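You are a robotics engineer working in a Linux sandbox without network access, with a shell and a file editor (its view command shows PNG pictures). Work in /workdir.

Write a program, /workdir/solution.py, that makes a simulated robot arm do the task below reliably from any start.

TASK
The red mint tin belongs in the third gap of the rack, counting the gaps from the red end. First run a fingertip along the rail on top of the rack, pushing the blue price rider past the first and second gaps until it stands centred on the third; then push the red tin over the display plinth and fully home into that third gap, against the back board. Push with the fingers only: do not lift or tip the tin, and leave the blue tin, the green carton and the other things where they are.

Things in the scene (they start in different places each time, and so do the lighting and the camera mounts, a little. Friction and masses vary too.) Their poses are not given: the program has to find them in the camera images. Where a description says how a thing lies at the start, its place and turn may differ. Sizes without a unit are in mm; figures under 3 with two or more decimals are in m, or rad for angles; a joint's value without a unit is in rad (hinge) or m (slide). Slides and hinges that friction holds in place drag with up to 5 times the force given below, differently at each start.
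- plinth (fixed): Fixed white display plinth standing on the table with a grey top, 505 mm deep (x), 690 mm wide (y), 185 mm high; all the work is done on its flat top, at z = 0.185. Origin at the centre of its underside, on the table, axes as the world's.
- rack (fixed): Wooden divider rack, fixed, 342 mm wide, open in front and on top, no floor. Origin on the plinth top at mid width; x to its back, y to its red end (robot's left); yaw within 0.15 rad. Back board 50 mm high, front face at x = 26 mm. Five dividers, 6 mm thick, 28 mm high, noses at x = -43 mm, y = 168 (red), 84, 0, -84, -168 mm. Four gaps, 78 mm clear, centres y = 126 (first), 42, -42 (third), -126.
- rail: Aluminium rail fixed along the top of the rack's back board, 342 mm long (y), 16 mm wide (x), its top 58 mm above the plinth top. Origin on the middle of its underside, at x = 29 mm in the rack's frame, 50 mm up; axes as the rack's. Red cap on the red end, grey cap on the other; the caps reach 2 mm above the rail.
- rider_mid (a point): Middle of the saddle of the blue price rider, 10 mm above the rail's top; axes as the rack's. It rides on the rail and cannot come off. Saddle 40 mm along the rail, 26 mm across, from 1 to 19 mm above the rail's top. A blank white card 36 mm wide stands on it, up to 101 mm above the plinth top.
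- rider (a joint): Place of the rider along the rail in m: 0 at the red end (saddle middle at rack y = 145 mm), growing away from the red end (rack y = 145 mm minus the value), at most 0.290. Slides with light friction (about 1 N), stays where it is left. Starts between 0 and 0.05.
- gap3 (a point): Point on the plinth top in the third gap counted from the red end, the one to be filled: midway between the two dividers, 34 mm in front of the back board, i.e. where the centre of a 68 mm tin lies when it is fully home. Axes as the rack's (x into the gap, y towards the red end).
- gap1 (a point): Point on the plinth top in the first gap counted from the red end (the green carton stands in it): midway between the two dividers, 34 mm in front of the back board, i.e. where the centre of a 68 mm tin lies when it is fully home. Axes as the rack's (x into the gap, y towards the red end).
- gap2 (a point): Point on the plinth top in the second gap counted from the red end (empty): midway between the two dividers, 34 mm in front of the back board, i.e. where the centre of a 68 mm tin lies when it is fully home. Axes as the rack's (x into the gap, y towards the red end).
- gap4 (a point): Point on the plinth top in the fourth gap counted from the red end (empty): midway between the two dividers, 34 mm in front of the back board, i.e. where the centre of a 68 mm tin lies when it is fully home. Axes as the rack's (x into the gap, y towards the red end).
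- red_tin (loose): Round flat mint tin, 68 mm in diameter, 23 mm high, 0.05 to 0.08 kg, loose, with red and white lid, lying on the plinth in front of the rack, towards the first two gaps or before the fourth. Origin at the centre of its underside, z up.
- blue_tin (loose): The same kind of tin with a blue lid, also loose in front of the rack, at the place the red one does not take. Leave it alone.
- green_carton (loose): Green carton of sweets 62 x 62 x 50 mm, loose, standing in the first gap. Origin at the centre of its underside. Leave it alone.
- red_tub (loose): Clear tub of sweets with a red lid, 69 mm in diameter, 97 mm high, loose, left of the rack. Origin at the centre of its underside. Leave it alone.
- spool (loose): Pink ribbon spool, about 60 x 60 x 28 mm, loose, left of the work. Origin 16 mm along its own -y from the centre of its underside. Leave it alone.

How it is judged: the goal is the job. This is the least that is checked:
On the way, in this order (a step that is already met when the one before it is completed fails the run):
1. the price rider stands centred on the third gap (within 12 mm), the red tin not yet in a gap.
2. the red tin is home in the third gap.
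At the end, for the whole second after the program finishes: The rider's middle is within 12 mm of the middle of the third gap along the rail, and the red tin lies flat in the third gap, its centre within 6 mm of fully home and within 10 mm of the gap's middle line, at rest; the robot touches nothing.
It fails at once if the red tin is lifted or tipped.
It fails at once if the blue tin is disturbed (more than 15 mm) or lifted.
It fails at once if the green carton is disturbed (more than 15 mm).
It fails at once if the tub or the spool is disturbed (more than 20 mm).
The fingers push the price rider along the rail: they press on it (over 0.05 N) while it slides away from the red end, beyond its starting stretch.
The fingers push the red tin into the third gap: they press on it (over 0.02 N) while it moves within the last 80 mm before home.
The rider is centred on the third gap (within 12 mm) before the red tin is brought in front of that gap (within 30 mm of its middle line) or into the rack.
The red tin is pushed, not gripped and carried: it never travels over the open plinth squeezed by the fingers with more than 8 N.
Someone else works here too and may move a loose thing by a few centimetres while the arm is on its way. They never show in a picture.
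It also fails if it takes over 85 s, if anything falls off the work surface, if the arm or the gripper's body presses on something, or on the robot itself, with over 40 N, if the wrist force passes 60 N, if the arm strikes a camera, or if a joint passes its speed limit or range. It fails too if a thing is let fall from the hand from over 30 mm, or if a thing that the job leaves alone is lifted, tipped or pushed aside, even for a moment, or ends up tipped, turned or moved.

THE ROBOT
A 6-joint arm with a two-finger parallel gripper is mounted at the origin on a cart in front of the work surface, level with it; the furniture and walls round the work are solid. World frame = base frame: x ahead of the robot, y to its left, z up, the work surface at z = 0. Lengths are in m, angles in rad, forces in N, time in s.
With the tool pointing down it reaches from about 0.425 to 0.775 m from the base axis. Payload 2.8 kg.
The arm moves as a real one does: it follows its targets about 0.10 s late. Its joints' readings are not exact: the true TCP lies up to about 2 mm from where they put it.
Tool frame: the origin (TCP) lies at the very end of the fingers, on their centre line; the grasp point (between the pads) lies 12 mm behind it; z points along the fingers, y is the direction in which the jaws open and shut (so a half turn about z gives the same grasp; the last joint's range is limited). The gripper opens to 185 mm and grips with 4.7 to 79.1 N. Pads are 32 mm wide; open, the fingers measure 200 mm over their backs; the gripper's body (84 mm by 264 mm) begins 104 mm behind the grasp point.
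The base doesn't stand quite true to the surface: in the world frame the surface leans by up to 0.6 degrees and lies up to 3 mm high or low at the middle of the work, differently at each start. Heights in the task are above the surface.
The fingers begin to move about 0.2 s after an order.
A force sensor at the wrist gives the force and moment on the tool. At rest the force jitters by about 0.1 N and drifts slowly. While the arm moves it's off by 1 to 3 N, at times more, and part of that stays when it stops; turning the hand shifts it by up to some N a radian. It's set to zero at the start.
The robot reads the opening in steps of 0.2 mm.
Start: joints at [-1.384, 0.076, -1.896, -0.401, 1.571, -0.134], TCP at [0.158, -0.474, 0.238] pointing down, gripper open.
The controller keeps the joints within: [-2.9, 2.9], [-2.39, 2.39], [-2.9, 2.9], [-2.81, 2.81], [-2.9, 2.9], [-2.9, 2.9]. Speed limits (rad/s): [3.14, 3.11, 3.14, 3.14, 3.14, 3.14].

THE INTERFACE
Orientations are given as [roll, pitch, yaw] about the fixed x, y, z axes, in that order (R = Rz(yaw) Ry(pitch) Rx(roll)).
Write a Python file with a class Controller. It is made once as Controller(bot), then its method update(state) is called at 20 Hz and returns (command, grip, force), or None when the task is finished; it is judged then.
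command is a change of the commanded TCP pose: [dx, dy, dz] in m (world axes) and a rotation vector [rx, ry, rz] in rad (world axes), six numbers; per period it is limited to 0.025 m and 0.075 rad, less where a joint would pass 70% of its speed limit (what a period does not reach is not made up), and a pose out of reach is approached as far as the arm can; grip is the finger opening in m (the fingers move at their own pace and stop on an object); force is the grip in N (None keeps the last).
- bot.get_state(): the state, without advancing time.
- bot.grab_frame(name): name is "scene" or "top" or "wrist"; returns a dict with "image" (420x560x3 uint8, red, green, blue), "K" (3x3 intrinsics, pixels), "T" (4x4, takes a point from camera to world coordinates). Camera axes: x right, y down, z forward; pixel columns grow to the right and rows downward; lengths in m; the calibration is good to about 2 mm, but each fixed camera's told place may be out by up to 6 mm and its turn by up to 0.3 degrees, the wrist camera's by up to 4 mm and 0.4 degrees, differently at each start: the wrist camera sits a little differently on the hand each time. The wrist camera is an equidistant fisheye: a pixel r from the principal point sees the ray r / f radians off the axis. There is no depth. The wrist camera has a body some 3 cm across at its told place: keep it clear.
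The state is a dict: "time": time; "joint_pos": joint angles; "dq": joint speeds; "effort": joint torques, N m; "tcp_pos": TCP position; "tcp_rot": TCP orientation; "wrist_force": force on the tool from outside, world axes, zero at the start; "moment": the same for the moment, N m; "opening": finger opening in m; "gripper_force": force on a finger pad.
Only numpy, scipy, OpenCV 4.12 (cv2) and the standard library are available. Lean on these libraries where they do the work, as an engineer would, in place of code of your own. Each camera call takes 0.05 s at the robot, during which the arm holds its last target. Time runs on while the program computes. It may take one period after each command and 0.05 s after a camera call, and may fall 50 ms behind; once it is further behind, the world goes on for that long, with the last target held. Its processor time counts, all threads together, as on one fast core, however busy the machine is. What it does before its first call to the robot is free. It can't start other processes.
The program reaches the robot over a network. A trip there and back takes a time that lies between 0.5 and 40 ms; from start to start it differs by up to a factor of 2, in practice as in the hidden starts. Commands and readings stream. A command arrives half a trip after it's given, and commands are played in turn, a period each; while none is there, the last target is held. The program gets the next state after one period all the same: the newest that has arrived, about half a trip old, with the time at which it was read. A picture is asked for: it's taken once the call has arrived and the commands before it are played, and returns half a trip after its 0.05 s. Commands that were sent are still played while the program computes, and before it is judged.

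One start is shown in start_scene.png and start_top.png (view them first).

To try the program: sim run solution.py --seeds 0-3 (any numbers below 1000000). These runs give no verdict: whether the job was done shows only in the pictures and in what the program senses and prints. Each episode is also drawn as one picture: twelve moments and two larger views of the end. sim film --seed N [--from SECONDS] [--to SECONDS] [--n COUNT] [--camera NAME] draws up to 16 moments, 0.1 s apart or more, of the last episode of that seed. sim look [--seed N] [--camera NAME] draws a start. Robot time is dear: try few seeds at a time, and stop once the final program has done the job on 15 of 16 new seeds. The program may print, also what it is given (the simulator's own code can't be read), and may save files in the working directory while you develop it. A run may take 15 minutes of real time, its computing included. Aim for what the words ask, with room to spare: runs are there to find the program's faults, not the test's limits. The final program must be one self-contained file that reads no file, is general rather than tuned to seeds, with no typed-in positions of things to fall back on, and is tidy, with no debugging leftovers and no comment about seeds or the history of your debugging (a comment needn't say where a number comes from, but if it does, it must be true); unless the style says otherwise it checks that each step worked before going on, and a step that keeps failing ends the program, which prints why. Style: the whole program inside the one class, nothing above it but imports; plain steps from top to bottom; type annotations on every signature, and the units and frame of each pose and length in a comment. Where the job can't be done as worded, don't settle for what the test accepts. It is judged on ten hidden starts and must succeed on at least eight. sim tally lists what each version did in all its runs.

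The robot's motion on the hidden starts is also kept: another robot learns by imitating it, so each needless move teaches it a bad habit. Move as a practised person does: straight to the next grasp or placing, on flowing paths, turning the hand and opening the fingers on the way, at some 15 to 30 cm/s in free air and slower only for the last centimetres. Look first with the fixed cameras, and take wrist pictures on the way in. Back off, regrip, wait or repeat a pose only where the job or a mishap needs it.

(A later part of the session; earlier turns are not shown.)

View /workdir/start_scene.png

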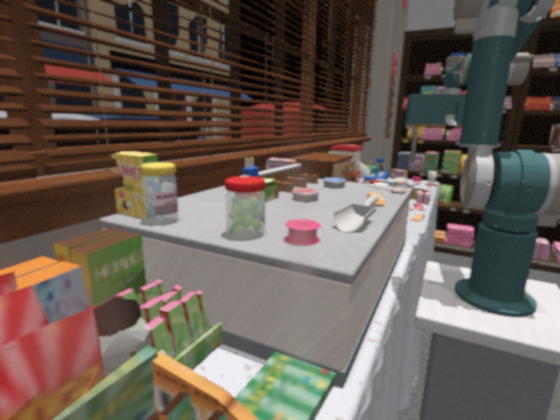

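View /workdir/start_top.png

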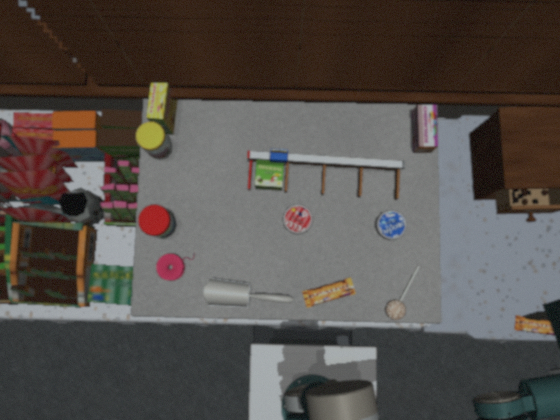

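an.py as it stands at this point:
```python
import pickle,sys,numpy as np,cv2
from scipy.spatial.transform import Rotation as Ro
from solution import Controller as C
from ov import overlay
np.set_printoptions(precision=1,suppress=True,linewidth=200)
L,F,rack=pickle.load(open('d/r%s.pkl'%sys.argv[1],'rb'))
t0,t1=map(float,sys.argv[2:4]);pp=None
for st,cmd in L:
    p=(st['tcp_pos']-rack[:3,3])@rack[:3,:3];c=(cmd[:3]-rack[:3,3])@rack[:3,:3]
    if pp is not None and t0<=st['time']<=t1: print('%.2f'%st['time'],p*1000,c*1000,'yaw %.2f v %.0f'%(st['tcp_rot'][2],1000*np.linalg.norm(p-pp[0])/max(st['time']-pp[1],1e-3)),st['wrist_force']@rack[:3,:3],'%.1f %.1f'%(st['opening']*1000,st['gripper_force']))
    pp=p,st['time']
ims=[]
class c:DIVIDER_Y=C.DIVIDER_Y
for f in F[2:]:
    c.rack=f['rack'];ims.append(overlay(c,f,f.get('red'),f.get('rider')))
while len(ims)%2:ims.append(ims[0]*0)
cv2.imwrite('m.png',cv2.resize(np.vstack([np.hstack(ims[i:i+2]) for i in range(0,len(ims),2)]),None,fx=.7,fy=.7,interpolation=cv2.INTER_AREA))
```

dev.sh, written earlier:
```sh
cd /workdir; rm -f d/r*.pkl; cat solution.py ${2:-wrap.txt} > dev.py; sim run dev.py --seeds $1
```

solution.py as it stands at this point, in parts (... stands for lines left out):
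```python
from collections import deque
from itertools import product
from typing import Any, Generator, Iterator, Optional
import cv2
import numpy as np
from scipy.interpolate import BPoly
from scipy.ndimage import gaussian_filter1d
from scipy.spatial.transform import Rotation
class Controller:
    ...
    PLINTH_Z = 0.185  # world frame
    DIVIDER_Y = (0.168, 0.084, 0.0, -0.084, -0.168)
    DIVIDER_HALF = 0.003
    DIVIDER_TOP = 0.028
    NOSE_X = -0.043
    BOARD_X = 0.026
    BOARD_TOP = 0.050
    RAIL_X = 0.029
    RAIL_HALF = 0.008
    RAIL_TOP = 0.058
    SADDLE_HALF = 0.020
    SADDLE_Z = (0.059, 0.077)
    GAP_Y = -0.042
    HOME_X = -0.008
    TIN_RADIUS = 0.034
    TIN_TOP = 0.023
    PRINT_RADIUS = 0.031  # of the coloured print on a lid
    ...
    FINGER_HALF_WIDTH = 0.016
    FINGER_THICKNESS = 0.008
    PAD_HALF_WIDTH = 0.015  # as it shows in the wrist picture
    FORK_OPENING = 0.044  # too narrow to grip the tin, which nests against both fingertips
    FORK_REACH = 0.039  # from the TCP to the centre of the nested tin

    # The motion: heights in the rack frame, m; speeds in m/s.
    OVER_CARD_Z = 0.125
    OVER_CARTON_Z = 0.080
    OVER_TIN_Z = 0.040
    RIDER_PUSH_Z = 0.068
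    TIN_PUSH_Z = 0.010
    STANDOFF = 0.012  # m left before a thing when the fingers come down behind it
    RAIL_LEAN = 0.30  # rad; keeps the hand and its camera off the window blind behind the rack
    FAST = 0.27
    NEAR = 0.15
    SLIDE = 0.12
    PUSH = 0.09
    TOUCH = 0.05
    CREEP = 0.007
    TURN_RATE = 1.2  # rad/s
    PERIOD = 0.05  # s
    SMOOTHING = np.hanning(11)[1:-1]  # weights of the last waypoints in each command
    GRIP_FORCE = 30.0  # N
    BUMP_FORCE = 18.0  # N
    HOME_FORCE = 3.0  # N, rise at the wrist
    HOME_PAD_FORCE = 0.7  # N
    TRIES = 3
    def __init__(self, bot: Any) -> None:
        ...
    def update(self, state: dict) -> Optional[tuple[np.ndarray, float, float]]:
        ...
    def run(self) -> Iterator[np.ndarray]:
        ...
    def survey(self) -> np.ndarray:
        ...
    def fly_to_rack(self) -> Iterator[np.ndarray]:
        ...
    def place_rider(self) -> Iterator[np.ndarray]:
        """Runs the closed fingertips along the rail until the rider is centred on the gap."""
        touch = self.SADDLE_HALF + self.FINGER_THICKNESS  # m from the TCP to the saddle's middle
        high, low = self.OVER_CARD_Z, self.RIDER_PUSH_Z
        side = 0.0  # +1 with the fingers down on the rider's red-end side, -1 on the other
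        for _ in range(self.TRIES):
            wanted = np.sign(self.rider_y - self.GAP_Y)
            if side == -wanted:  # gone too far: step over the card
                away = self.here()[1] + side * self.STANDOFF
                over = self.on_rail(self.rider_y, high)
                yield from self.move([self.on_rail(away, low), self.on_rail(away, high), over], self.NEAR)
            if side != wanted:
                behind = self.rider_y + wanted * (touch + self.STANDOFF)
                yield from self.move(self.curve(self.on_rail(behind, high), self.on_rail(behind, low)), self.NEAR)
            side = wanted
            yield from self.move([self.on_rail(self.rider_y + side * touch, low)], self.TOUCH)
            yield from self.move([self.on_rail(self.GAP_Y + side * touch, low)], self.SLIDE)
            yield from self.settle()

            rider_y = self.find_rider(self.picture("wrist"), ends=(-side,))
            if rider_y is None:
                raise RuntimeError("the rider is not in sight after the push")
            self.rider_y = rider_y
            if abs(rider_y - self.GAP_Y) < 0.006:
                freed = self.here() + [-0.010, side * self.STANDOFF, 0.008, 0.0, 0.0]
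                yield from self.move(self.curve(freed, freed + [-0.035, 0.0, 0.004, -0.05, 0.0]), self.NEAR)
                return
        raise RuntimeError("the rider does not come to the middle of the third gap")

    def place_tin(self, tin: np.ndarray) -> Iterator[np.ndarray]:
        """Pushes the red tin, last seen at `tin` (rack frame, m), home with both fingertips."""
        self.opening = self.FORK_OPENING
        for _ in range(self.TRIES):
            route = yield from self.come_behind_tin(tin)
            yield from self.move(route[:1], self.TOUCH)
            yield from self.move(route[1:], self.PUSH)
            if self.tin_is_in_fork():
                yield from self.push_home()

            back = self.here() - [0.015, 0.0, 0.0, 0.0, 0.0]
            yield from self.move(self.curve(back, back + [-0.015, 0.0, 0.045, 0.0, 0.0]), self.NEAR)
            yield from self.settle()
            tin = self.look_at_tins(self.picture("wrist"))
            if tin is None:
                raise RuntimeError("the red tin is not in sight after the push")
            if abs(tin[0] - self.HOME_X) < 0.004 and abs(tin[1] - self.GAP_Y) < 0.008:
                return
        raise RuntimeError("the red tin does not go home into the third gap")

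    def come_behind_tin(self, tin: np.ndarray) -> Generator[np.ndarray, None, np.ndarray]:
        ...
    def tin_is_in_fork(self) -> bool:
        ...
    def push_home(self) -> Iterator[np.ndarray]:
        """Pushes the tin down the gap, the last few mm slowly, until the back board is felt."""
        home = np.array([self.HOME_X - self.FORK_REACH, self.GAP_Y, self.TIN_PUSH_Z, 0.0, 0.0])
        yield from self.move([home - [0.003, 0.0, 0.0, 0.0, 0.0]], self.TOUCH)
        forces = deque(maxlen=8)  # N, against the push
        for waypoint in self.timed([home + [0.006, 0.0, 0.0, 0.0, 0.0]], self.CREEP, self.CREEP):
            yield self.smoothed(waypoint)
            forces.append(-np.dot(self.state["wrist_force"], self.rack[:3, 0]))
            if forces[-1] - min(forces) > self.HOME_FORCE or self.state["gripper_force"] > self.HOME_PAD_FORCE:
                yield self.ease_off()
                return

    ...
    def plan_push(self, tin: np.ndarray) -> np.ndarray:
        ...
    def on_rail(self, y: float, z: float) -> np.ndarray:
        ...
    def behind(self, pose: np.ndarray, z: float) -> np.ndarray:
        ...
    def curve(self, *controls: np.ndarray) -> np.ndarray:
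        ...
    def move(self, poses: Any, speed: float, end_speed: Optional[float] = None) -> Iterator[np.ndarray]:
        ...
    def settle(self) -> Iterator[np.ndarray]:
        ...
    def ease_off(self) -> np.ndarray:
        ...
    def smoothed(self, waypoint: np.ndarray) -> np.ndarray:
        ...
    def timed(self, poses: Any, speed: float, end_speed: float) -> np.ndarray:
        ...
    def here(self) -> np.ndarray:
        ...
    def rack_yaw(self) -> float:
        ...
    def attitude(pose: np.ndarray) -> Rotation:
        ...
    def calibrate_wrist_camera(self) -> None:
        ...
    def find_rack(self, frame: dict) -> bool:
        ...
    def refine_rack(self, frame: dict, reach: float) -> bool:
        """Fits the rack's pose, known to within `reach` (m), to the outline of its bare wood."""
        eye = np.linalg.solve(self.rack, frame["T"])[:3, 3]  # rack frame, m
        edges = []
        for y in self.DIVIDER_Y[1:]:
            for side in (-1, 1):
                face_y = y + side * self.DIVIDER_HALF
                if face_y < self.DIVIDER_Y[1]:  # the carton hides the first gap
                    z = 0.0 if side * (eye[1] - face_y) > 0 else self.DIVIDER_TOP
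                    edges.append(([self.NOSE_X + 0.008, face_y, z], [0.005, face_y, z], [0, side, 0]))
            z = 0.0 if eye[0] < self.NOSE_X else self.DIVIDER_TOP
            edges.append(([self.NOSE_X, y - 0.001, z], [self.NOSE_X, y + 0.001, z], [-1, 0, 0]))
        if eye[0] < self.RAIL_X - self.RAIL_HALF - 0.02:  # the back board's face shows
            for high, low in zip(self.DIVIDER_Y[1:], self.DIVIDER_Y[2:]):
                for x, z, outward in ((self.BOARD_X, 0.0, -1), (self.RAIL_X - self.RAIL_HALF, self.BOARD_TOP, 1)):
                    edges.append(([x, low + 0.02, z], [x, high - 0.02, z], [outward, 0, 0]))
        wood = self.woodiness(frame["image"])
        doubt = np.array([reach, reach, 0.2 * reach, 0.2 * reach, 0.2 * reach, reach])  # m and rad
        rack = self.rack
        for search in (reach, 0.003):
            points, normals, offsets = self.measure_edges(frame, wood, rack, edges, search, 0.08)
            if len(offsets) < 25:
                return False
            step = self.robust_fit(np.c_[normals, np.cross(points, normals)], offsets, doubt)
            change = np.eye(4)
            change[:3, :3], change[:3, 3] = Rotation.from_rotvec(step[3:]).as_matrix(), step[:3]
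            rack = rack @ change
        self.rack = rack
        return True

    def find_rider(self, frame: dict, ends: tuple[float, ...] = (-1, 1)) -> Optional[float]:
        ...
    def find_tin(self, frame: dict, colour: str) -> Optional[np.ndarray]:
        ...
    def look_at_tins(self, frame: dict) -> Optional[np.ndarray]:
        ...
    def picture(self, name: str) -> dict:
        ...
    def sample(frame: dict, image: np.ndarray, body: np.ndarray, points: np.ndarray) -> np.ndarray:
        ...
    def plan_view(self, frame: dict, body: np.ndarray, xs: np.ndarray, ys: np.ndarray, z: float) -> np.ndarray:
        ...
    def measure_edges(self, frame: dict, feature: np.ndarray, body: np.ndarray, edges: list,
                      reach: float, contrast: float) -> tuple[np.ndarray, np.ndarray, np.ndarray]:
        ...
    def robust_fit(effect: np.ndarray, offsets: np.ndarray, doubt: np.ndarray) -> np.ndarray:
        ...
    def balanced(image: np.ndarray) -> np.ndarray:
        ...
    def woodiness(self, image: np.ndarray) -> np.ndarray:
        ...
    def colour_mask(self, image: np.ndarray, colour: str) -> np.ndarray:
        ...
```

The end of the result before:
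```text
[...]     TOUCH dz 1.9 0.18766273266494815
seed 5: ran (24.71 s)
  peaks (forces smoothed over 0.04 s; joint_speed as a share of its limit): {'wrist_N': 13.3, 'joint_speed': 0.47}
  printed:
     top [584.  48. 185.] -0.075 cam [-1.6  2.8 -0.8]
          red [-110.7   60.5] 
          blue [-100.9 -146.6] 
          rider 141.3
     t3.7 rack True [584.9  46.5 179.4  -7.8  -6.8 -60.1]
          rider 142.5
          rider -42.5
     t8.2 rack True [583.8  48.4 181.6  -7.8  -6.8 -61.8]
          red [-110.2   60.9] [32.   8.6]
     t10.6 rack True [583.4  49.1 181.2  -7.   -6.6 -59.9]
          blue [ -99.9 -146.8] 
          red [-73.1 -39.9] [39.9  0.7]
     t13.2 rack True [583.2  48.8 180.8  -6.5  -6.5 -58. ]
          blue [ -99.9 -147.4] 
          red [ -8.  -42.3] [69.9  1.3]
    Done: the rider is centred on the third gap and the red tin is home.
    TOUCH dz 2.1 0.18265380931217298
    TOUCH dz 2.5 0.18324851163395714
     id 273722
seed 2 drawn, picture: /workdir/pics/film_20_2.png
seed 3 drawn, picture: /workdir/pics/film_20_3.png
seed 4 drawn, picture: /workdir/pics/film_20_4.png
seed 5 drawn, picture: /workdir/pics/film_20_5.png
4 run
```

```bash
cd /workdir; mkdir -p keep; cp d/r*.pkl keep/; python3 - <<'E'
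s=open('solution.py').read()
def rep(a,b):
    global s
    assert s.count(a)==1,a
    s=s.replace(a,b)
rep("""        doubt = np.array([reach, reach, 0.2 * reach, 0.2 * reach, 0.2 * reach, reach])  # m and rad
""","""        doubt = reach * np.array([1, 1, 0.2, 1])  # x, y, z in m, yaw in rad
""")
rep("np.cross(points, normals)], offsets","np.cross(points, normals)[:, 2]], offsets")
rep("Rotation.from_rotvec(step[3:])",'Rotation.from_euler("z", step[3])')
open('solution.py','w').write(s)
E
cat > off2.py <<'E'
import pickle,glob,numpy as np
from solution import Controller
from scipy.spatial.transform import Rotation as Ro
np.set_printoptions(precision=1,suppress=True,linewidth=200)
class Bot:
    def get_state(s):return s.st
for fn in sorted(glob.glob('keep/r*.pkl')):
    L,F,rack=pickle.load(open(fn,'rb'));b=Bot();b.st=L[0][0];c=Controller(b);c.rack=F[1]['rack'].copy();print(fn)
    for i,f in enumerate(F[2:]):
        if i==1: print('  rider',c.find_rider(f,(-1,)));continue
        c.refine_rack(f,.018 if i==0 else .004);print('  ',np.r_[c.rack[:3,3],c.rack_yaw()]*1000,c.find_tin(f,'red')*1000 if i else c.find_rider(f))
    print(' F',[(round(st['time'],1),round(np.linalg.norm(st['wrist_force']),1)) for st,_ in L if np.linalg.norm(st['wrist_force'])>6.5 and st['time']<14])
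E
python3 off2.py | sed 's/np.float64//g'
```

```text
keep/r273722.pkl
   [584.7  46.9 180.2 -59.3] 0.1425000000000003
  rider -0.041999999999999885
   [583.7  48.5 181.7 -60.1] [-109.9   61. ]
   [583.2  49.  181.7 -59.3] [-72.9 -39.5]
   [583.   48.8 181.2 -58.2] [ -8.  -42.3]
 F [(4.9, (10.5)), (4.9, (6.7))]
keep/r280491.pkl
   [ 607.6  105.8  181.6 -117.4] 0.11550000000000027
  rider -0.041499999999999884
   [ 605.5  107.4  181.4 -117.8] [-105.9 -149.6]
   [ 606.7  107.1  182.  -123.4] [-78.9 -47.3]
   [ 605.7  107.   181.9 -116.7] [ -6.6 -42.4]
 F []
keep/r283662.pkl
   [595.3 121.9 179.7  34.3] 0.1407500000000003
  rider -0.042499999999999885
   [595.  123.5 180.8  33.7] [-109.5   63.9]
   [593.3 123.5 181.3  34.1] [-78.4 -37.3]
   [592.9 123.1 180.5  33.8] [ -6.9 -41.9]
 F [(5.1, (9.2)), (13.1, (8.9)), (13.1, (6.7))]
```

```bash
cd /workdir; python3 an.py 273722 4.5 5.4; echo; python3 an.py 283662 4.7 5.5; echo;  python3 an.py 283662 12.3 13.4
```

```text
4.53 [ 29.2 181.7  86.9] [ 31.1 177.2  68.8] yaw -0.06 v 129 [-1.6 -0.7 -0.3] 0.5 0.0
4.58 [ 29.8 181.2  80.8] [ 31.2 175.3  67.2] yaw -0.06 v 124 [-0.1 -0.2 -0.6] 0.5 0.0
4.63 [ 30.1 180.3  75.7] [ 31.2 172.8  66.5] yaw -0.06 v 102 [ 0.2  0.2 -1.7] 0.5 0.0
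4.68 [ 30.3 178.8  72.2] [ 31.2 169.6  66.4] yaw -0.06 v 77 [-0.5 -0.1 -1.5] 0.5 0.0
4.73 [ 30.4 176.6  70. ] [ 31.2 165.8  66.4] yaw -0.06 v 63 [-1.   0.9 -0.7] 0.5 0.0
4.78 [ 30.7 173.7  68.5] [ 31.2 161.3  66.4] yaw -0.06 v 64 [-2.2 -0.8 -0.2] 0.5 0.0
4.83 [ 31.  170.2  66.8] [ 31.1 156.1  66.4] yaw -0.06 v 78 [-1.2  0.3 -1. ] 0.5 0.3
4.88 [ 31.  167.8  66.5] [ 31.1 150.5  66.4] yaw -0.06 v 50 [-4.   8.6  4.3] 0.5 3.6
4.93 [ 31.1 163.7  66.8] [ 31.1 144.6  66.4] yaw -0.06 v 82 [-3.1  5.6  1.9] 0.5 2.2
4.98 [ 31.1 157.6  66.6] [ 31.1 138.6  66.4] yaw -0.06 v 122 [-2.6  1.5  0.3] 0.4 0.6
5.03 [ 31.2 151.   66.3] [ 31.1 132.7  66.4] yaw -0.06 v 132 [-1.2  1.6  0.4] 0.4 0.6
5.08 [ 31.2 144.6  66.2] [ 31.1 126.7  66.4] yaw -0.06 v 128 [-1.8  2.5  0. ] 0.4 0.6
5.13 [ 31.1 138.2  66.2] [ 31.1 120.8  66.5] yaw -0.06 v 128 [-0.   0.7 -0.3] 0.4 0.6
5.18 [ 31.1 131.9  66.2] [ 31.1 114.8  66.5] yaw -0.06 v 127 [ 0.  -0.2 -0.5] 0.4 0.6
5.23 [ 31.1 125.7  66.3] [ 31.  108.9  66.5] yaw -0.06 v 124 [-0.7  0.6 -1.2] 0.4 0.6
5.28 [ 31.1 119.7  66.5] [ 31.  102.9  66.5] yaw -0.06 v 121 [-0.7  0.3 -1.2] 0.4 0.6
5.33 [ 31.1 113.7  66.7] [31.  97.  66.5] yaw -0.06 v 120 [-0.6  1.2 -2.2] 0.4 0.6
5.38 [ 31.2 107.7  66.8] [31.  91.  66.5] yaw -0.06 v 119 [-0.9  1.2 -2.2] 0.4 0.6

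4.73 [ 27.5 179.9  95.9] [ 31.1 176.9  72.1] yaw 0.04 v 119 [ 0.6  0.7 -0. ] 0.5 0.0
4.78 [ 29.5 180.2  90.1] [ 31.3 175.5  69.1] yaw 0.04 v 122 [-0.  -0.4 -0.1] 0.5 0.0
4.83 [ 30.4 179.9  84.1] [ 31.4 173.6  67.5] yaw 0.04 v 123 [-0.4  1.5 -2. ] 0.5 0.0
4.88 [ 30.8 179.1  78.7] [ 31.4 171.1  66.8] yaw 0.04 v 108 [-0.2  1.6 -1.1] 0.5 0.0
4.93 [ 30.9 177.6  74.6] [ 31.4 168.   66.7] yaw 0.04 v 88 [-0.4  0.8 -1.5] 0.5 0.0
4.98 [ 30.9 175.4  71.7] [ 31.4 164.1  66.7] yaw 0.04 v 73 [-0.6  0.6 -1.3] 0.5 0.0
5.03 [ 31.1 172.6  69.9] [ 31.4 159.5  66.7] yaw 0.04 v 67 [-0.2  0.5 -0.7] 0.5 0.0
5.08 [ 31.3 169.2  67.9] [ 31.4 154.2  66.7] yaw 0.04 v 80 [ 0.1 -0.3 -0.4] 0.5 0.0
5.13 [ 31.3 166.   66.8] [ 31.4 148.5  66.7] yaw 0.04 v 68 [-1.5  7.6  5. ] 0.4 3.3
5.18 [ 31.3 162.2  66.9] [ 31.4 142.5  66.7] yaw 0.04 v 76 [-2.   4.6  1. ] 0.4 2.0
5.23 [ 31.3 156.3  66.7] [ 31.4 136.4  66.7] yaw 0.04 v 118 [-2.4  0.6  1.6] 0.4 1.2
5.28 [ 31.3 150.2  66.7] [ 31.4 130.3  66.8] yaw 0.04 v 122 [-2.7  2.3 -0.2] 0.4 1.2
5.33 [ 31.2 143.8  66.6] [ 31.4 124.2  66.8] yaw 0.03 v 128 [-1.9  2.9  0.3] 0.4 1.2
5.38 [ 31.2 137.3  66.6] [ 31.4 118.2  66.8] yaw 0.03 v 130 [-1.2  2.6 -0.1] 0.4 1.2
5.43 [ 31.1 130.9  66.5] [ 31.4 112.1  66.8] yaw 0.03 v 129 [-2.2  2.8 -0.3] 0.4 1.2
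5.48 [ 31.1 124.5  66.5] [ 31.4 106.   66.8] yaw 0.03 v 127 [-2.3  2.7 -1.6] 0.4 1.2

12.32 [-49.3 -42.2  11.6] [-48.  -41.4  11. ] yaw 0.03 v 18 [-0.5  0.2 -0.3] 43.9 0.1
12.37 [-48.7 -42.2  11.7] [-47.7 -41.4  11. ] yaw 0.03 v 11 [-0.6 -0.  -0.3] 43.9 0.1
12.42 [-48.3 -42.2  11.7] [-47.3 -41.4  11. ] yaw 0.03 v 8 [-0.4  0.2 -0.4] 43.9 0.1
12.47 [-48.  -42.3  11.7] [-47.  -41.4  11. ] yaw 0.03 v 7 [-0.8 -0.2 -0.4] 43.9 0.1
12.52 [-47.7 -42.3  11.8] [-46.6 -41.4  11. ] yaw 0.03 v 7 [-0.6 -0.2 -0.3] 43.9 0.1
12.57 [-47.3 -42.3  11.8] [-46.3 -41.4  11. ] yaw 0.03 v 7 [-0.6 -0.1 -0.2] 43.9 0.1
12.62 [-47.  -42.3  11.8] [-45.9 -41.4  11. ] yaw 0.03 v 7 [-0.4  0.  -0.3] 43.9 0.1
12.67 [-46.6 -42.3  11.8] [-45.6 -41.4  11. ] yaw 0.03 v 7 [-0.7  0.2 -0.2] 43.9 0.1
12.72 [-46.2 -42.3  11.8] [-45.2 -41.4  11. ] yaw 0.03 v 7 [-0.7  0.4 -0.1] 43.9 0.1
12.77 [-45.9 -42.3  11.8] [-44.9 -41.4  11. ] yaw 0.03 v 7 [-0.6 -0.1 -0.2] 43.9 0.1
12.82 [-45.5 -42.3  11.8] [-44.6 -41.4  11. ] yaw 0.03 v 7 [-0.8 -0.  -0.3] 43.9 0.1
12.87 [-45.2 -42.3  11.8] [-44.2 -41.4  11. ] yaw 0.03 v 7 [-0.8 -0.  -0.2] 43.9 0.1
12.92 [-44.8 -42.3  11.8] [-43.9 -41.4  11. ] yaw 0.03 v 7 [-0.2  0.3 -0.2] 43.9 0.1
12.97 [-44.5 -42.3  11.7] [-43.5 -41.4  11. ] yaw 0.03 v 6 [-2.1  0.1  0.4] 43.9 0.6
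13.02 [-44.3 -42.3  11.6] [-44.8 -42.7  11.9] yaw 0.03 v 4 [-4.6  0.2  2.3] 43.9 1.6
13.07 [-44.2 -42.3  11.5] [-44.9 -42.7  12. ] yaw 0.03 v 3 [-7.8  0.4  4.1] 43.9 3.0
13.12 [-44.2 -42.3  11.5] [-45.4 -42.7  12.2] yaw 0.03 v 1 [-5.5  0.3  3.8] 43.9 2.1
13.17 [-44.3 -42.3  11.5] [-46.7 -42.7  13. ] yaw 0.03 v 2 [-3.8  0.1  3.4] 44.1 1.7
13.22 [-44.4 -42.3  11.4] [-49.  -42.7  14.5] yaw 0.03 v 2 [-2.6 -0.1  2.2] 44.1 1.2
13.27 [-44.6 -42.3  11.9] [-52.1 -42.7  17.1] yaw 0.03 v 10 [-0.9 -0.3 -1.9] 44.1 0.3
13.32 [-45.  -42.3  13.4] [-55.8 -42.7  20.8] yaw 0.03 v 32 [-0.3 -0.7  0.3] 43.9 0.0
13.37 [-46.8 -42.3  15.4] [-59.7 -42.7  25.7] yaw 0.03 v 54 [ 0.6 -0.6  0.9] 43.9 0.0
```

```bash
cd /workdir; python3 - <<'E'
s=open('solution.py').read()
def rep(a,b):
    global s
    assert s.count(a)==1,a
    s=s.replace(a,b)
rep("RIDER_PUSH_Z = 0.068","RIDER_PUSH_Z = 0.070")
rep("TIN_PUSH_Z = 0.010","TIN_PUSH_Z = 0.012")
rep("self.on_rail(self.rider_y + side * touch, low)], self.TOUCH","self.on_rail(self.rider_y + side * (touch - 0.005), low)], self.TOUCH")
rep("home + [0.006,","home + [0.008,")
rep("""            back = self.here() - [0.015, 0.0, 0.0, 0.0, 0.0]
""","""            yield from self.move([self.here() - [0.010, 0.0, 0.0, 0.0, 0.0]], self.TOUCH)  # off the tin before rising
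            back = self.here() - [0.010, 0.0, 0.0, 0.0, 0.0]
""")
rep("back + [-0.015, 0.0, 0.045","back + [-0.010, 0.0, 0.045")
open('solution.py','w').write(s)
w=open('wrap.txt').read()
w=w.replace("        if o is None: pickle","""        if o is None:
            B=np.array([[x,y,z] for x in(-.042,.042) for y in(-.132,.132) for z in(-.116,-.21)]+[[.083,-.013,-.208]])
            print(' body max x %.3f'%max((Rotation.from_euler('xyz',q['tcp_rot']).apply(B)+q['tcp_pos'])[:,0].max() for q,_ in s.L),'F>7:',[(round(float(q['time']),1),round(float(np.linalg.norm(q['wrist_force'])))) for q,_ in s.L if np.linalg.norm(q['wrist_force'])>7],'gaps',[round(float(b[0]['time']-a[0]['time']),2) for a,b in zip(s.L,s.L[1:]) if b[0]['time']-a[0]['time']>.08])
        if o is None: pickle""").replace("Base=Controller","np.set_printoptions(suppress=True)\nBase=Controller")
open('wrap.txt','w').write(w)
E
sh dev.sh 6-13 | grep -v "printed\|drawn"
```

```text
seed 6: ran (14.7 s)
  peaks (forces smoothed over 0.04 s; joint_speed as a share of its limit): {'wrist_N': 6.1, 'joint_speed': 0.53}
     top [562.  46. 185.] -0.03 cam [-1.8 -1.1  2.8]
          red [-114.  -164.3] 
          blue [-105.   73.] 
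          rider 96.1
     t3.5 rack True [561.   48.4 184.2   0.    0.  -26.7]
          rider 95.8
          rider -42.0
     t7.8 rack True [558.2  49.6 183.6   0.    0.  -27.2]
          red [-113.8 -163.8] [ 30.7 -10.9]
     t10.4 rack True [559.3  49.7 184.2   0.    0.  -26.6]
          blue [-106.   72.] 
          red [-82.6 -46.2] [38.6 -0.5]
     t13.3 rack True [559.2  49.4 184.5   0.    0.  -26.9]
          blue [-106.2   72.1] 
          red [ -8.1 -41.1] [68.7 -1. ]
    Done: the rider is centred on the third gap and the red tin is home.
     body max x 0.612 F>7: [(12.3, 8)] gaps [0.17, 0.12, 0.11, 0.12, 0.12]
     id 291831
seed 7: ran (15.34 s)
  peaks (forces smoothed over 0.04 s; joint_speed as a share of its limit): {'wrist_N': 4.27, 'joint_speed': 0.51}
     top [582.  70. 185.] -0.09 cam [ 0.1 -0.7  1.4]
          red [-106.9 -158. ] 
          blue [-102.8   44.2] 
          rider 130.0
     t3.7 rack True [580.   69.  182.9   0.    0.  -69.6]
          rider 130.3
          rider -42.0
     t8.3 rack True [576.8  71.  181.8   0.    0.  -70.9]
          red [-108.7 -156.7] [ 31.5 -12.9]
     t10.9 rack True [577.9  71.6 183.1   0.    0.  -70.9]
          blue [-102.6   44.8] 
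          red [-81.7 -47.9] [38.4 -0.2]
     t14.0 rack True [577.5  71.1 183.    0.    0.  -69.4]
          blue [-102.4   45. ] 
          red [ -7.2 -41.4] [68.3 -0.6]
    Done: the rider is centred on the third gap and the red tin is home.
     body max x 0.639 F>7: [] gaps [0.17, 0.11, 0.12, 0.12, 0.12]
     id 291335
seed 8: ran (14.99 s, 0.06 s of it while the program computed)
  peaks (forces smoothed over 0.04 s; joint_speed as a share of its limit): {'wrist_N': 5.59, 'joint_speed': 0.46}
     top [554. 102. 185.] 0.075 cam [ 0.6 -1.5  1. ]
          red [-108.1   62.6] 
          blue [-104.8 -158.8] 
          rider 102.4
     t3.7 rack True [556.4 104.4 181.2   0.    0.   91.7]
          rider 102.5
          rider -42.0
     t8.1 rack True [554.6 105.5 181.8   0.    0.   93.5]
          red [-109.6   63. ] [32.8 12.5]
     t10.6 rack True [554.5 105.9 181.9   0.    0.   98.1]
          blue [-108.8 -158.7] 
          red [-74.8 -38.7] [38.4  0.5]
     t13.6 rack True [554.4 105.3 181.8   0.    0.   91.9]
          blue [-108.6 -158.9] 
          red [ -7.2 -42.3] [68.6  0.5]
    Done: the rider is centred on the third gap and the red tin is home.
     body max x 0.604 F>7: [(4.9, 7)] gaps [0.23, 0.11, 0.12, 0.11, 0.12]
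     id 277457
seed 9: ran (14.38 s)
  peaks (forces smoothed over 0.04 s; joint_speed as a share of its limit): {'wrist_N': 9.55, 'joint_speed': 0.54}
     top [496.  -4. 185.] 0.09 cam [-2.5 -0.3  1. ]
          red [-110.1 -151.3] 
          blue [-101.4   79.1] 
          rider 108.0
     t3.1 rack True [489.7  -5.8 183.7   0.    0.   92.5]
          rider 109.2
          rider -41.0
     t7.5 rack True [485.7  -5.6 183.4   0.    0.   92.3]
          red [-108.5 -152.1] [ 30.7 -11.7]
     t10.0 rack True [487.6  -5.9 183.    0.    0.   87.4]
          blue [-101.5   78.9] 
          red [-79.2 -47.2] [38.9  0.4]
     t13.0 rack True [487.5  -6.2 183.    0.    0.   91.2]
          blue [-101.8   78.8] 
          red [ -7.6 -42.6] [68.2  0.2]
    Done: the rider is centred on the third gap and the red tin is home.
     body max x 0.541 F>7: [(12.0, 9), (12.1, 10), (12.1, 10), (12.2, 10), (12.2, 10), (12.3, 7)] gaps [0.17, 0.12, 0.12, 0.12, 0.11]
     id 281015
seed 10: ran (14.65 s, 0.06 s of it while the program computed)
  peaks (forces smoothed over 0.04 s; joint_speed as a share of its limit): {'wrist_N': 5.5, 'joint_speed': 0.47}
     top [562.  54. 185.] -0.105 cam [ 2.1 -1.8 -2.2]
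          red [-113.6   72.4] 
          blue [-101.5 -141.7] 
          rider 118.6
     t3.6 rack True [562.7  51.6 182.2   0.    0.  -93.2]
          rider 119.5
          rider -42.0
     t8.1 rack True [562.4  53.1 183.3   0.    0.  -94.7]
          red [-113.7   72.3] [32.4  8.1]
     t10.6 rack True [560.6  53.4 183.5   0.    0.  -95.2]
          blue [-100.9 -142.1] 
          red [-72.7 -38.6] [39.7 -0.3]
     t13.3 rack True [560.3  53.2 183.3   0.    0.  -94.2]
          blue [-101.1 -142.3] 
          red [ -8.  -41.8] [69.7 -1.2]
    Done: the rider is centred on the third gap and the red tin is home.
     body max x 0.624 F>7: [] gaps [0.23, 0.12, 0.12, 0.12, 0.12]
     id 296188
seed 11: ran (15.02 s)
  peaks (forces smoothed over 0.04 s; joint_speed as a share of its limit): {'wrist_N': 8.2, 'joint_speed': 0.45}
     top [540.  86. 185.] -0.135 cam [-2.4 -3.  -1.6]
          red [-99.2  47.9] 
          blue [-105.6 -153.9] 
          rider 137.3
     t3.7 rack True [ 550.9   87.9  182.5    0.     0.  -134.7]
          rider 137.5
          rider -41.0
     t8.5 rack True [ 548.4   87.5  180.1    0.     0.  -132.8]
          red [-101.6   48.6] [35.5 15.2]
     t10.8 rack True [ 548.3   88.3  180.1    0.     0.  -120.6]
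          blue [-106.8 -154.6] 
          red [-75.9 -38.9] [39.4  0.7]
     t13.6 rack True [ 547.6   87.2  180.     0.     0.  -134.3]
          blue [-106. -155.] 
          red [ -7.  -42.5] [68.9 -1.1]
    Done: the rider is centred on the third gap and the red tin is home.
     body max x 0.625 F>7: [(12.6, 10)] gaps [0.17, 0.12, 0.12, 0.12, 0.12]
     id 268702
seed 12: ran (15.17 s, 0.06 s of it while the program computed)
  peaks (forces smoothed over 0.04 s; joint_speed as a share of its limit): {'wrist_N': 5.07, 'joint_speed': 0.53}
     top [520.   2. 185.] -0.105 cam [-0.   0.3  3.2]
          red [-100.6 -166.2] 
          blue [-112.1   70.4] 
          rider 126.7
     t3.4 rack True [520.9  -2.3 183.7   0.    0.  -88.1]
          rider 127.8
          rider -42.0
     t8.1 rack True [518.9  -1.2 183.6   0.    0.  -90.3]
          red [-102.9 -165.1] [ 32.  -14.5]
     t10.8 rack True [519.2  -1.3 184.4   0.    0.  -87.9]
          blue [-111.6   71. ] 
          red [-79.2 -46.6] [38.5  0.6]
     t13.8 rack True [518.9  -1.3 184.4   0.    0.  -89.2]
          blue [-111.   71.] 
          red [ -6.9 -42.6] [68.7  0.1]
    Done: the rider is centred on the third gap and the red tin is home.
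     body max x 0.582 F>7: [] gaps [0.23, 0.12, 0.12, 0.12, 0.12]
     id 268259
seed 13: ran (14.99 s, 0.06 s of it while the program computed)
  peaks (forces smoothed over 0.04 s; joint_speed as a share of its limit): {'wrist_N': 6.16, 'joint_speed': 0.46}
     top [602.   8. 185.] -0.075 cam [-3.1 -0.6  1.9]
          red [-102.5   69.4] 
          blue [-102.6 -157.5] 
          rider 141.3
     t3.6 rack True [596.4   6.4 182.6   0.    0.  -62.9]
          rider 141.7
          rider -41.5
     t8.4 rack True [595.4   7.5 182.7   0.    0.  -62.1]
          red [-100.9   69.5] [34.1  8.4]
     t10.8 rack True [594.5   8.2 182.5   0.    0.  -62.5]
          blue [-100.7 -156.9] 
          red [-76.  -38.4] [39.7 -0.4]
     t13.6 rack True [594.5   7.8 182.    0.    0.  -63.9]
          blue [-100.7 -157.1] 
          red [ -7.3 -41.4] [69.7 -0.5]
    Done: the rider is centred on the third gap and the red tin is home.
     body max x 0.655 F>7: [(12.6, 7)] gaps [0.23, 0.12, 0.12, 0.11, 0.11]
     id 305718
8 run
```

```bash
cd /workdir; cat > pl.py <<'E'
import numpy as np,cv2
from solution import Controller
class Bot:
    def get_state(s):return dict(tcp_rot=[0,0,0],tcp_pos=np.zeros(3))
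c=Controller(Bot());ims=[]
cases=[((-.08,.07),(-.105,-.15)),((-.14,.05),(-.105,-.14)),((-.10,.01),(-.105,-.14)),((-.11,.06),(-.105,-.11)),
((-.11,.06),(-.13,-.115)),((-.08,-.16),(-.1,.045)),((-.145,-.13),(-.1,.045)),((-.1,-.105),(-.1,.045)),
((-.11,-.15),(-.105,.015)),((-.1,-.2),(-.1,.06)),((-.085,-.015),(-.1,-.15)),((-.13,-.04),(-.1,.06))]
for red,blue in cases:
    c.blue_tin=np.array(blue);r=c.plan_push(np.array(red));im=np.full((300,460,3),255,np.uint8)
    px=lambda p:(int(230-p[1]*1000+-30),int(40-p[0]*1000))
    for y in c.DIVIDER_Y:cv2.line(im,px((-.043,y)),px((.026,y)),(0,80,160),5)
    cv2.circle(im,px(blue),34,(255,0,0),1)
    for p in [c.behind(r[0],0),*r[::3]]:
        f=np.array([np.cos(p[4]),np.sin(p[4])]);l=np.array([-f[1],f[0]])
        cv2.circle(im,px(p[:2]+.039*f),34,(180,180,255),1)
        for s in(-1,1):cv2.polylines(im,[np.array([px(p[:2]+a*f+s*b*l) for a,b in((.016,.022),(.016,.03),(-.016,.03),(-.016,.022))])],True,(0,0,0))
    cv2.circle(im,px(red),34,(0,0,255),2);ims.append(im)
cv2.imwrite('m.png',np.vstack([np.hstack(ims[i:i+4]) for i in(0,4,8)]))
E
python3 pl.py
cp wrap.txt wrap3.txt; cat >> wrap3.txt <<'E'
Logged=Controller
class Controller(Logged):
    def survey(s):
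        r=super().survey();s.k=MODES[int(s.F[1]['T'][0,3]*1e6)];s.n=0;s.m=0;print('MODE',s.k)
        sg=np.sign(r[1]+.042)
        return r+{0:[.03,-.025*sg],1:[-.03,.025*sg],2:[0,-.04*sg],3:[0,0],4:[0,0]}[s.k]
    def look_at_tins(s,f):
        r=super().look_at_tins(f);s.n+=1
        if s.n==1 and s.k>=3: r=r+[.022 if s.k==3 else -.022,0]
        return r
    def place_rider(s):
        if s.k in(0,1):
            s.GAP_Y=-.042+(.015 if s.k==0 else -.015)
        yield from super().place_rider()
    def find_rider(s,f,**k):
        s.GAP_Y=-.042
        return super().find_rider(f,**k)
MODES={291831:0,291335:1,277457:2,296188:3,268259:4}
E
sh dev.sh 6,7,8,10,12 wrap3.txt | grep -v "printed\|  rack"
```

View /workdir/m.png

```text
seed 6: ran (15.87 s)
  peaks (forces smoothed over 0.04 s; joint_speed as a share of its limit): {'wrist_N': 5.61, 'joint_speed': 0.5}
     top [562.  46. 185.] -0.03 cam [-1.8 -1.1  2.8]
          red [-114.  -164.3] 
          blue [-105.   73.] 
          rider 96.1
    MODE 0
     t3.5 rack True [561.   48.4 184.2   0.    0.  -26.7]
          rider 95.8
          rider -27.0
          rider -42.0
     t8.5 rack True [558.2  49.2 183.9   0.    0.  -26.2]
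          red [-113.7 -163.6] [  3.6 -37. ]
     t11.6 rack True [559.3  49.7 184.3   0.    0.  -26.6]
          blue [-106.   72.] 
          red [-82.3 -47. ] [38.5 -0.5]
     t14.5 rack True [559.2  49.4 184.4   0.    0.  -26.8]
          blue [-106.2   72.1] 
          red [ -8.3 -41.3] [68.6 -0.9]
    Done: the rider is centred on the third gap and the red tin is home.
     body max x 0.618 F>7: [(13.5, 8)] gaps [0.17, 0.12, 0.11, 0.12, 0.12, 0.12]
     id 291831
seed 7: ran (17.91 s)
  peaks (forces smoothed over 0.04 s; joint_speed as a share of its limit): {'wrist_N': 3.61, 'joint_speed': 0.49}
     top [582.  70. 185.] -0.09 cam [ 0.1 -0.7  1.4]
          red [-106.9 -158. ] 
          blue [-102.8   44.2] 
          rider 130.0
    MODE 1
     t3.7 rack True [580.   69.  182.9   0.    0.  -69.6]
          rider 130.3
          rider -57.0
          rider -43.0
     t10.5 rack True [576.3  71.5 181.5   0.    0.  -69.6]
          red [-108.9 -156.6] [68.8  0.6]
     t13.4 rack True [577.9  71.6 183.    0.    0.  -70.4]
          blue [-102.4   44.7] 
          red [-81.9 -47.1] [38.3 -0.1]
     t16.5 rack True [577.5  71.1 183.1   0.    0.  -69.2]
          blue [-102.5   44.9] 
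          red [ -7.2 -41.3] [68.2 -0.8]
    Done: the rider is centred on the third gap and the red tin is home.
     body max x 0.639 F>7: [] gaps [0.17, 0.11, 0.12, 0.12, 0.12, 0.12]
     id 291335
seed 8: ran (15.03 s)
  peaks (forces smoothed over 0.04 s; joint_speed as a share of its limit): {'wrist_N': 5.62, 'joint_speed': 0.45}
     top [554. 102. 185.] 0.075 cam [ 0.6 -1.5  1. ]
          red [-108.1   62.6] 
          blue [-104.8 -158.8] 
          rider 102.4
    MODE 2
     t3.6 rack True [556.4 104.4 181.1   0.    0.   92.5]
          rider 102.5
          rider -42.5
     t7.8 rack True [554.5 105.5 181.1   0.    0.   92.9]
          blue [-109.5 -158.5] 
          red [-109.7   62.8] [-2.7 -9. ]
     t10.7 rack True [554.5 105.9 181.9   0.    0.   97.9]
          blue [-108.8 -158.7] 
          red [-74.9 -38.6] [38.4  0.4]
     t13.7 rack True [554.3 105.3 181.8   0.    0.   92.1]
          blue [-108.6 -159.2] 
          red [ -7.1 -42.3] [68.6  0.3]
    Done: the rider is centred on the third gap and the red tin is home.
     body max x 0.604 F>7: [] gaps [0.17, 0.11, 0.12, 0.11, 0.12]
     id 277457
seed 10: ran (14.99 s)
  peaks (forces smoothed over 0.04 s; joint_speed as a share of its limit): {'wrist_N': 3.58, 'joint_speed': 0.47}
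     top [562.  54. 185.] -0.105 cam [ 2.1 -1.8 -2.2]
          red [-113.6   72.4] 
          blue [-101.5 -141.7] 
          rider 118.6
    MODE 3
     t3.6 rack True [562.8  51.6 182.2   0.    0.  -93.2]
          rider 119.5
          rider -42.0
     t8.0 rack True [562.4  53.1 183.3   0.    0.  -94.9]
          red [-113.8   72.3] [32.4  8.2]
     t10.9 rack True [560.6  53.4 183.5   0.    0.  -95.1]
          blue [-100.8 -142.1] 
          red [-74.5 -40.2] [39.2  1.3]
     t13.6 rack True [560.3  53.2 183.3   0.    0.  -94.5]
          blue [-101.1 -142.3] 
          red [ -8.2 -43.2] [69.3 -0.2]
    Done: the rider is centred on the third gap and the red tin is home.
     body max x 0.624 F>7: [] gaps [0.17, 0.12, 0.12, 0.12, 0.12]
     id 296188
seed 12: ran (17.86 s)
  peaks (forces smoothed over 0.04 s; joint_speed as a share of its limit): {'wrist_N': 2.13, 'joint_speed': 0.53}
     top [520.   2. 185.] -0.105 cam [-0.   0.3  3.2]
          red [-100.6 -166.2] 
          blue [-112.1   70.4] 
          rider 126.7
    MODE 4
     t3.3 rack True [520.8  -2.3 183.8   0.    0.  -87.8]
          rider 127.8
          rider -42.0
     t8.0 rack True [519.   -1.2 183.6   0.    0.  -90.6]
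          red [-102.9 -165.2] [ 32.1 -14.5]
     t11.0 rack True [519.3  -1.3 184.3   0.    0.  -88.2]
          blue [-111.8   71.1] 
          red [-65.9 -59. ] [46.6 15.8]
     t12.1 rack True [519.1  -1.1 184.3   0.    0.  -88.3]
          blue [-111.9   71.2] 
          red [-57.8 -52. ] [67.6 11.1]
     t12.6 rack True [519.   -1.  184.3   0.    0.  -87.9]
          blue [-111.7   71.3] 
          red [-57.9 -52.1] [55.8  8.2]
     t13.2 rack True [519.   -1.3 184.7   0.    0.  -88.8]
          blue [-111.4   70.9] 
          red [-57.6 -51.9] [48.2  8.5]
     t14.3 rack True [519.1  -1.  184.2   0.    0.  -88.3]
          blue [-111.7   71.1] 
          red [-57.3 -51.7] [69.4 10.8]
     t14.8 rack True [519.   -1.  184.2   0.    0.  -87.7]
          blue [-111.9   71.2] 
          red [-57.5 -51.9] [56.9  7.6]
     t15.4 rack True [519.   -1.3 184.7   0.    0.  -89.1]
          blue [-111.4   70.8] 
          red [-57.  -51.7] [48.3  8.2]
     t16.5 rack True [519.   -1.  184.5   0.    0.  -88.3]
          blue [-111.7   71.1] 
          red [-56.9 -51.6] [69.3 10.6]
    Stopped: the red tin does not go home into the third gap
     body max x 0.582 F>7: [] gaps [0.17, 0.12, 0.12, 0.12, 0.12, 0.12, 0.12, 0.12, 0.12, 0.12, 0.12]
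     id 268259
seed 6 drawn, picture: /workdir/pics/film_33_6.png
seed 7 drawn, picture: /workdir/pics/film_33_7.png
seed 8 drawn, picture: /workdir/pics/film_33_8.png
seed 10 drawn, picture: /workdir/pics/film_33_10.png
seed 12 drawn, picture: /workdir/pics/film_33_12.png
5 run
```

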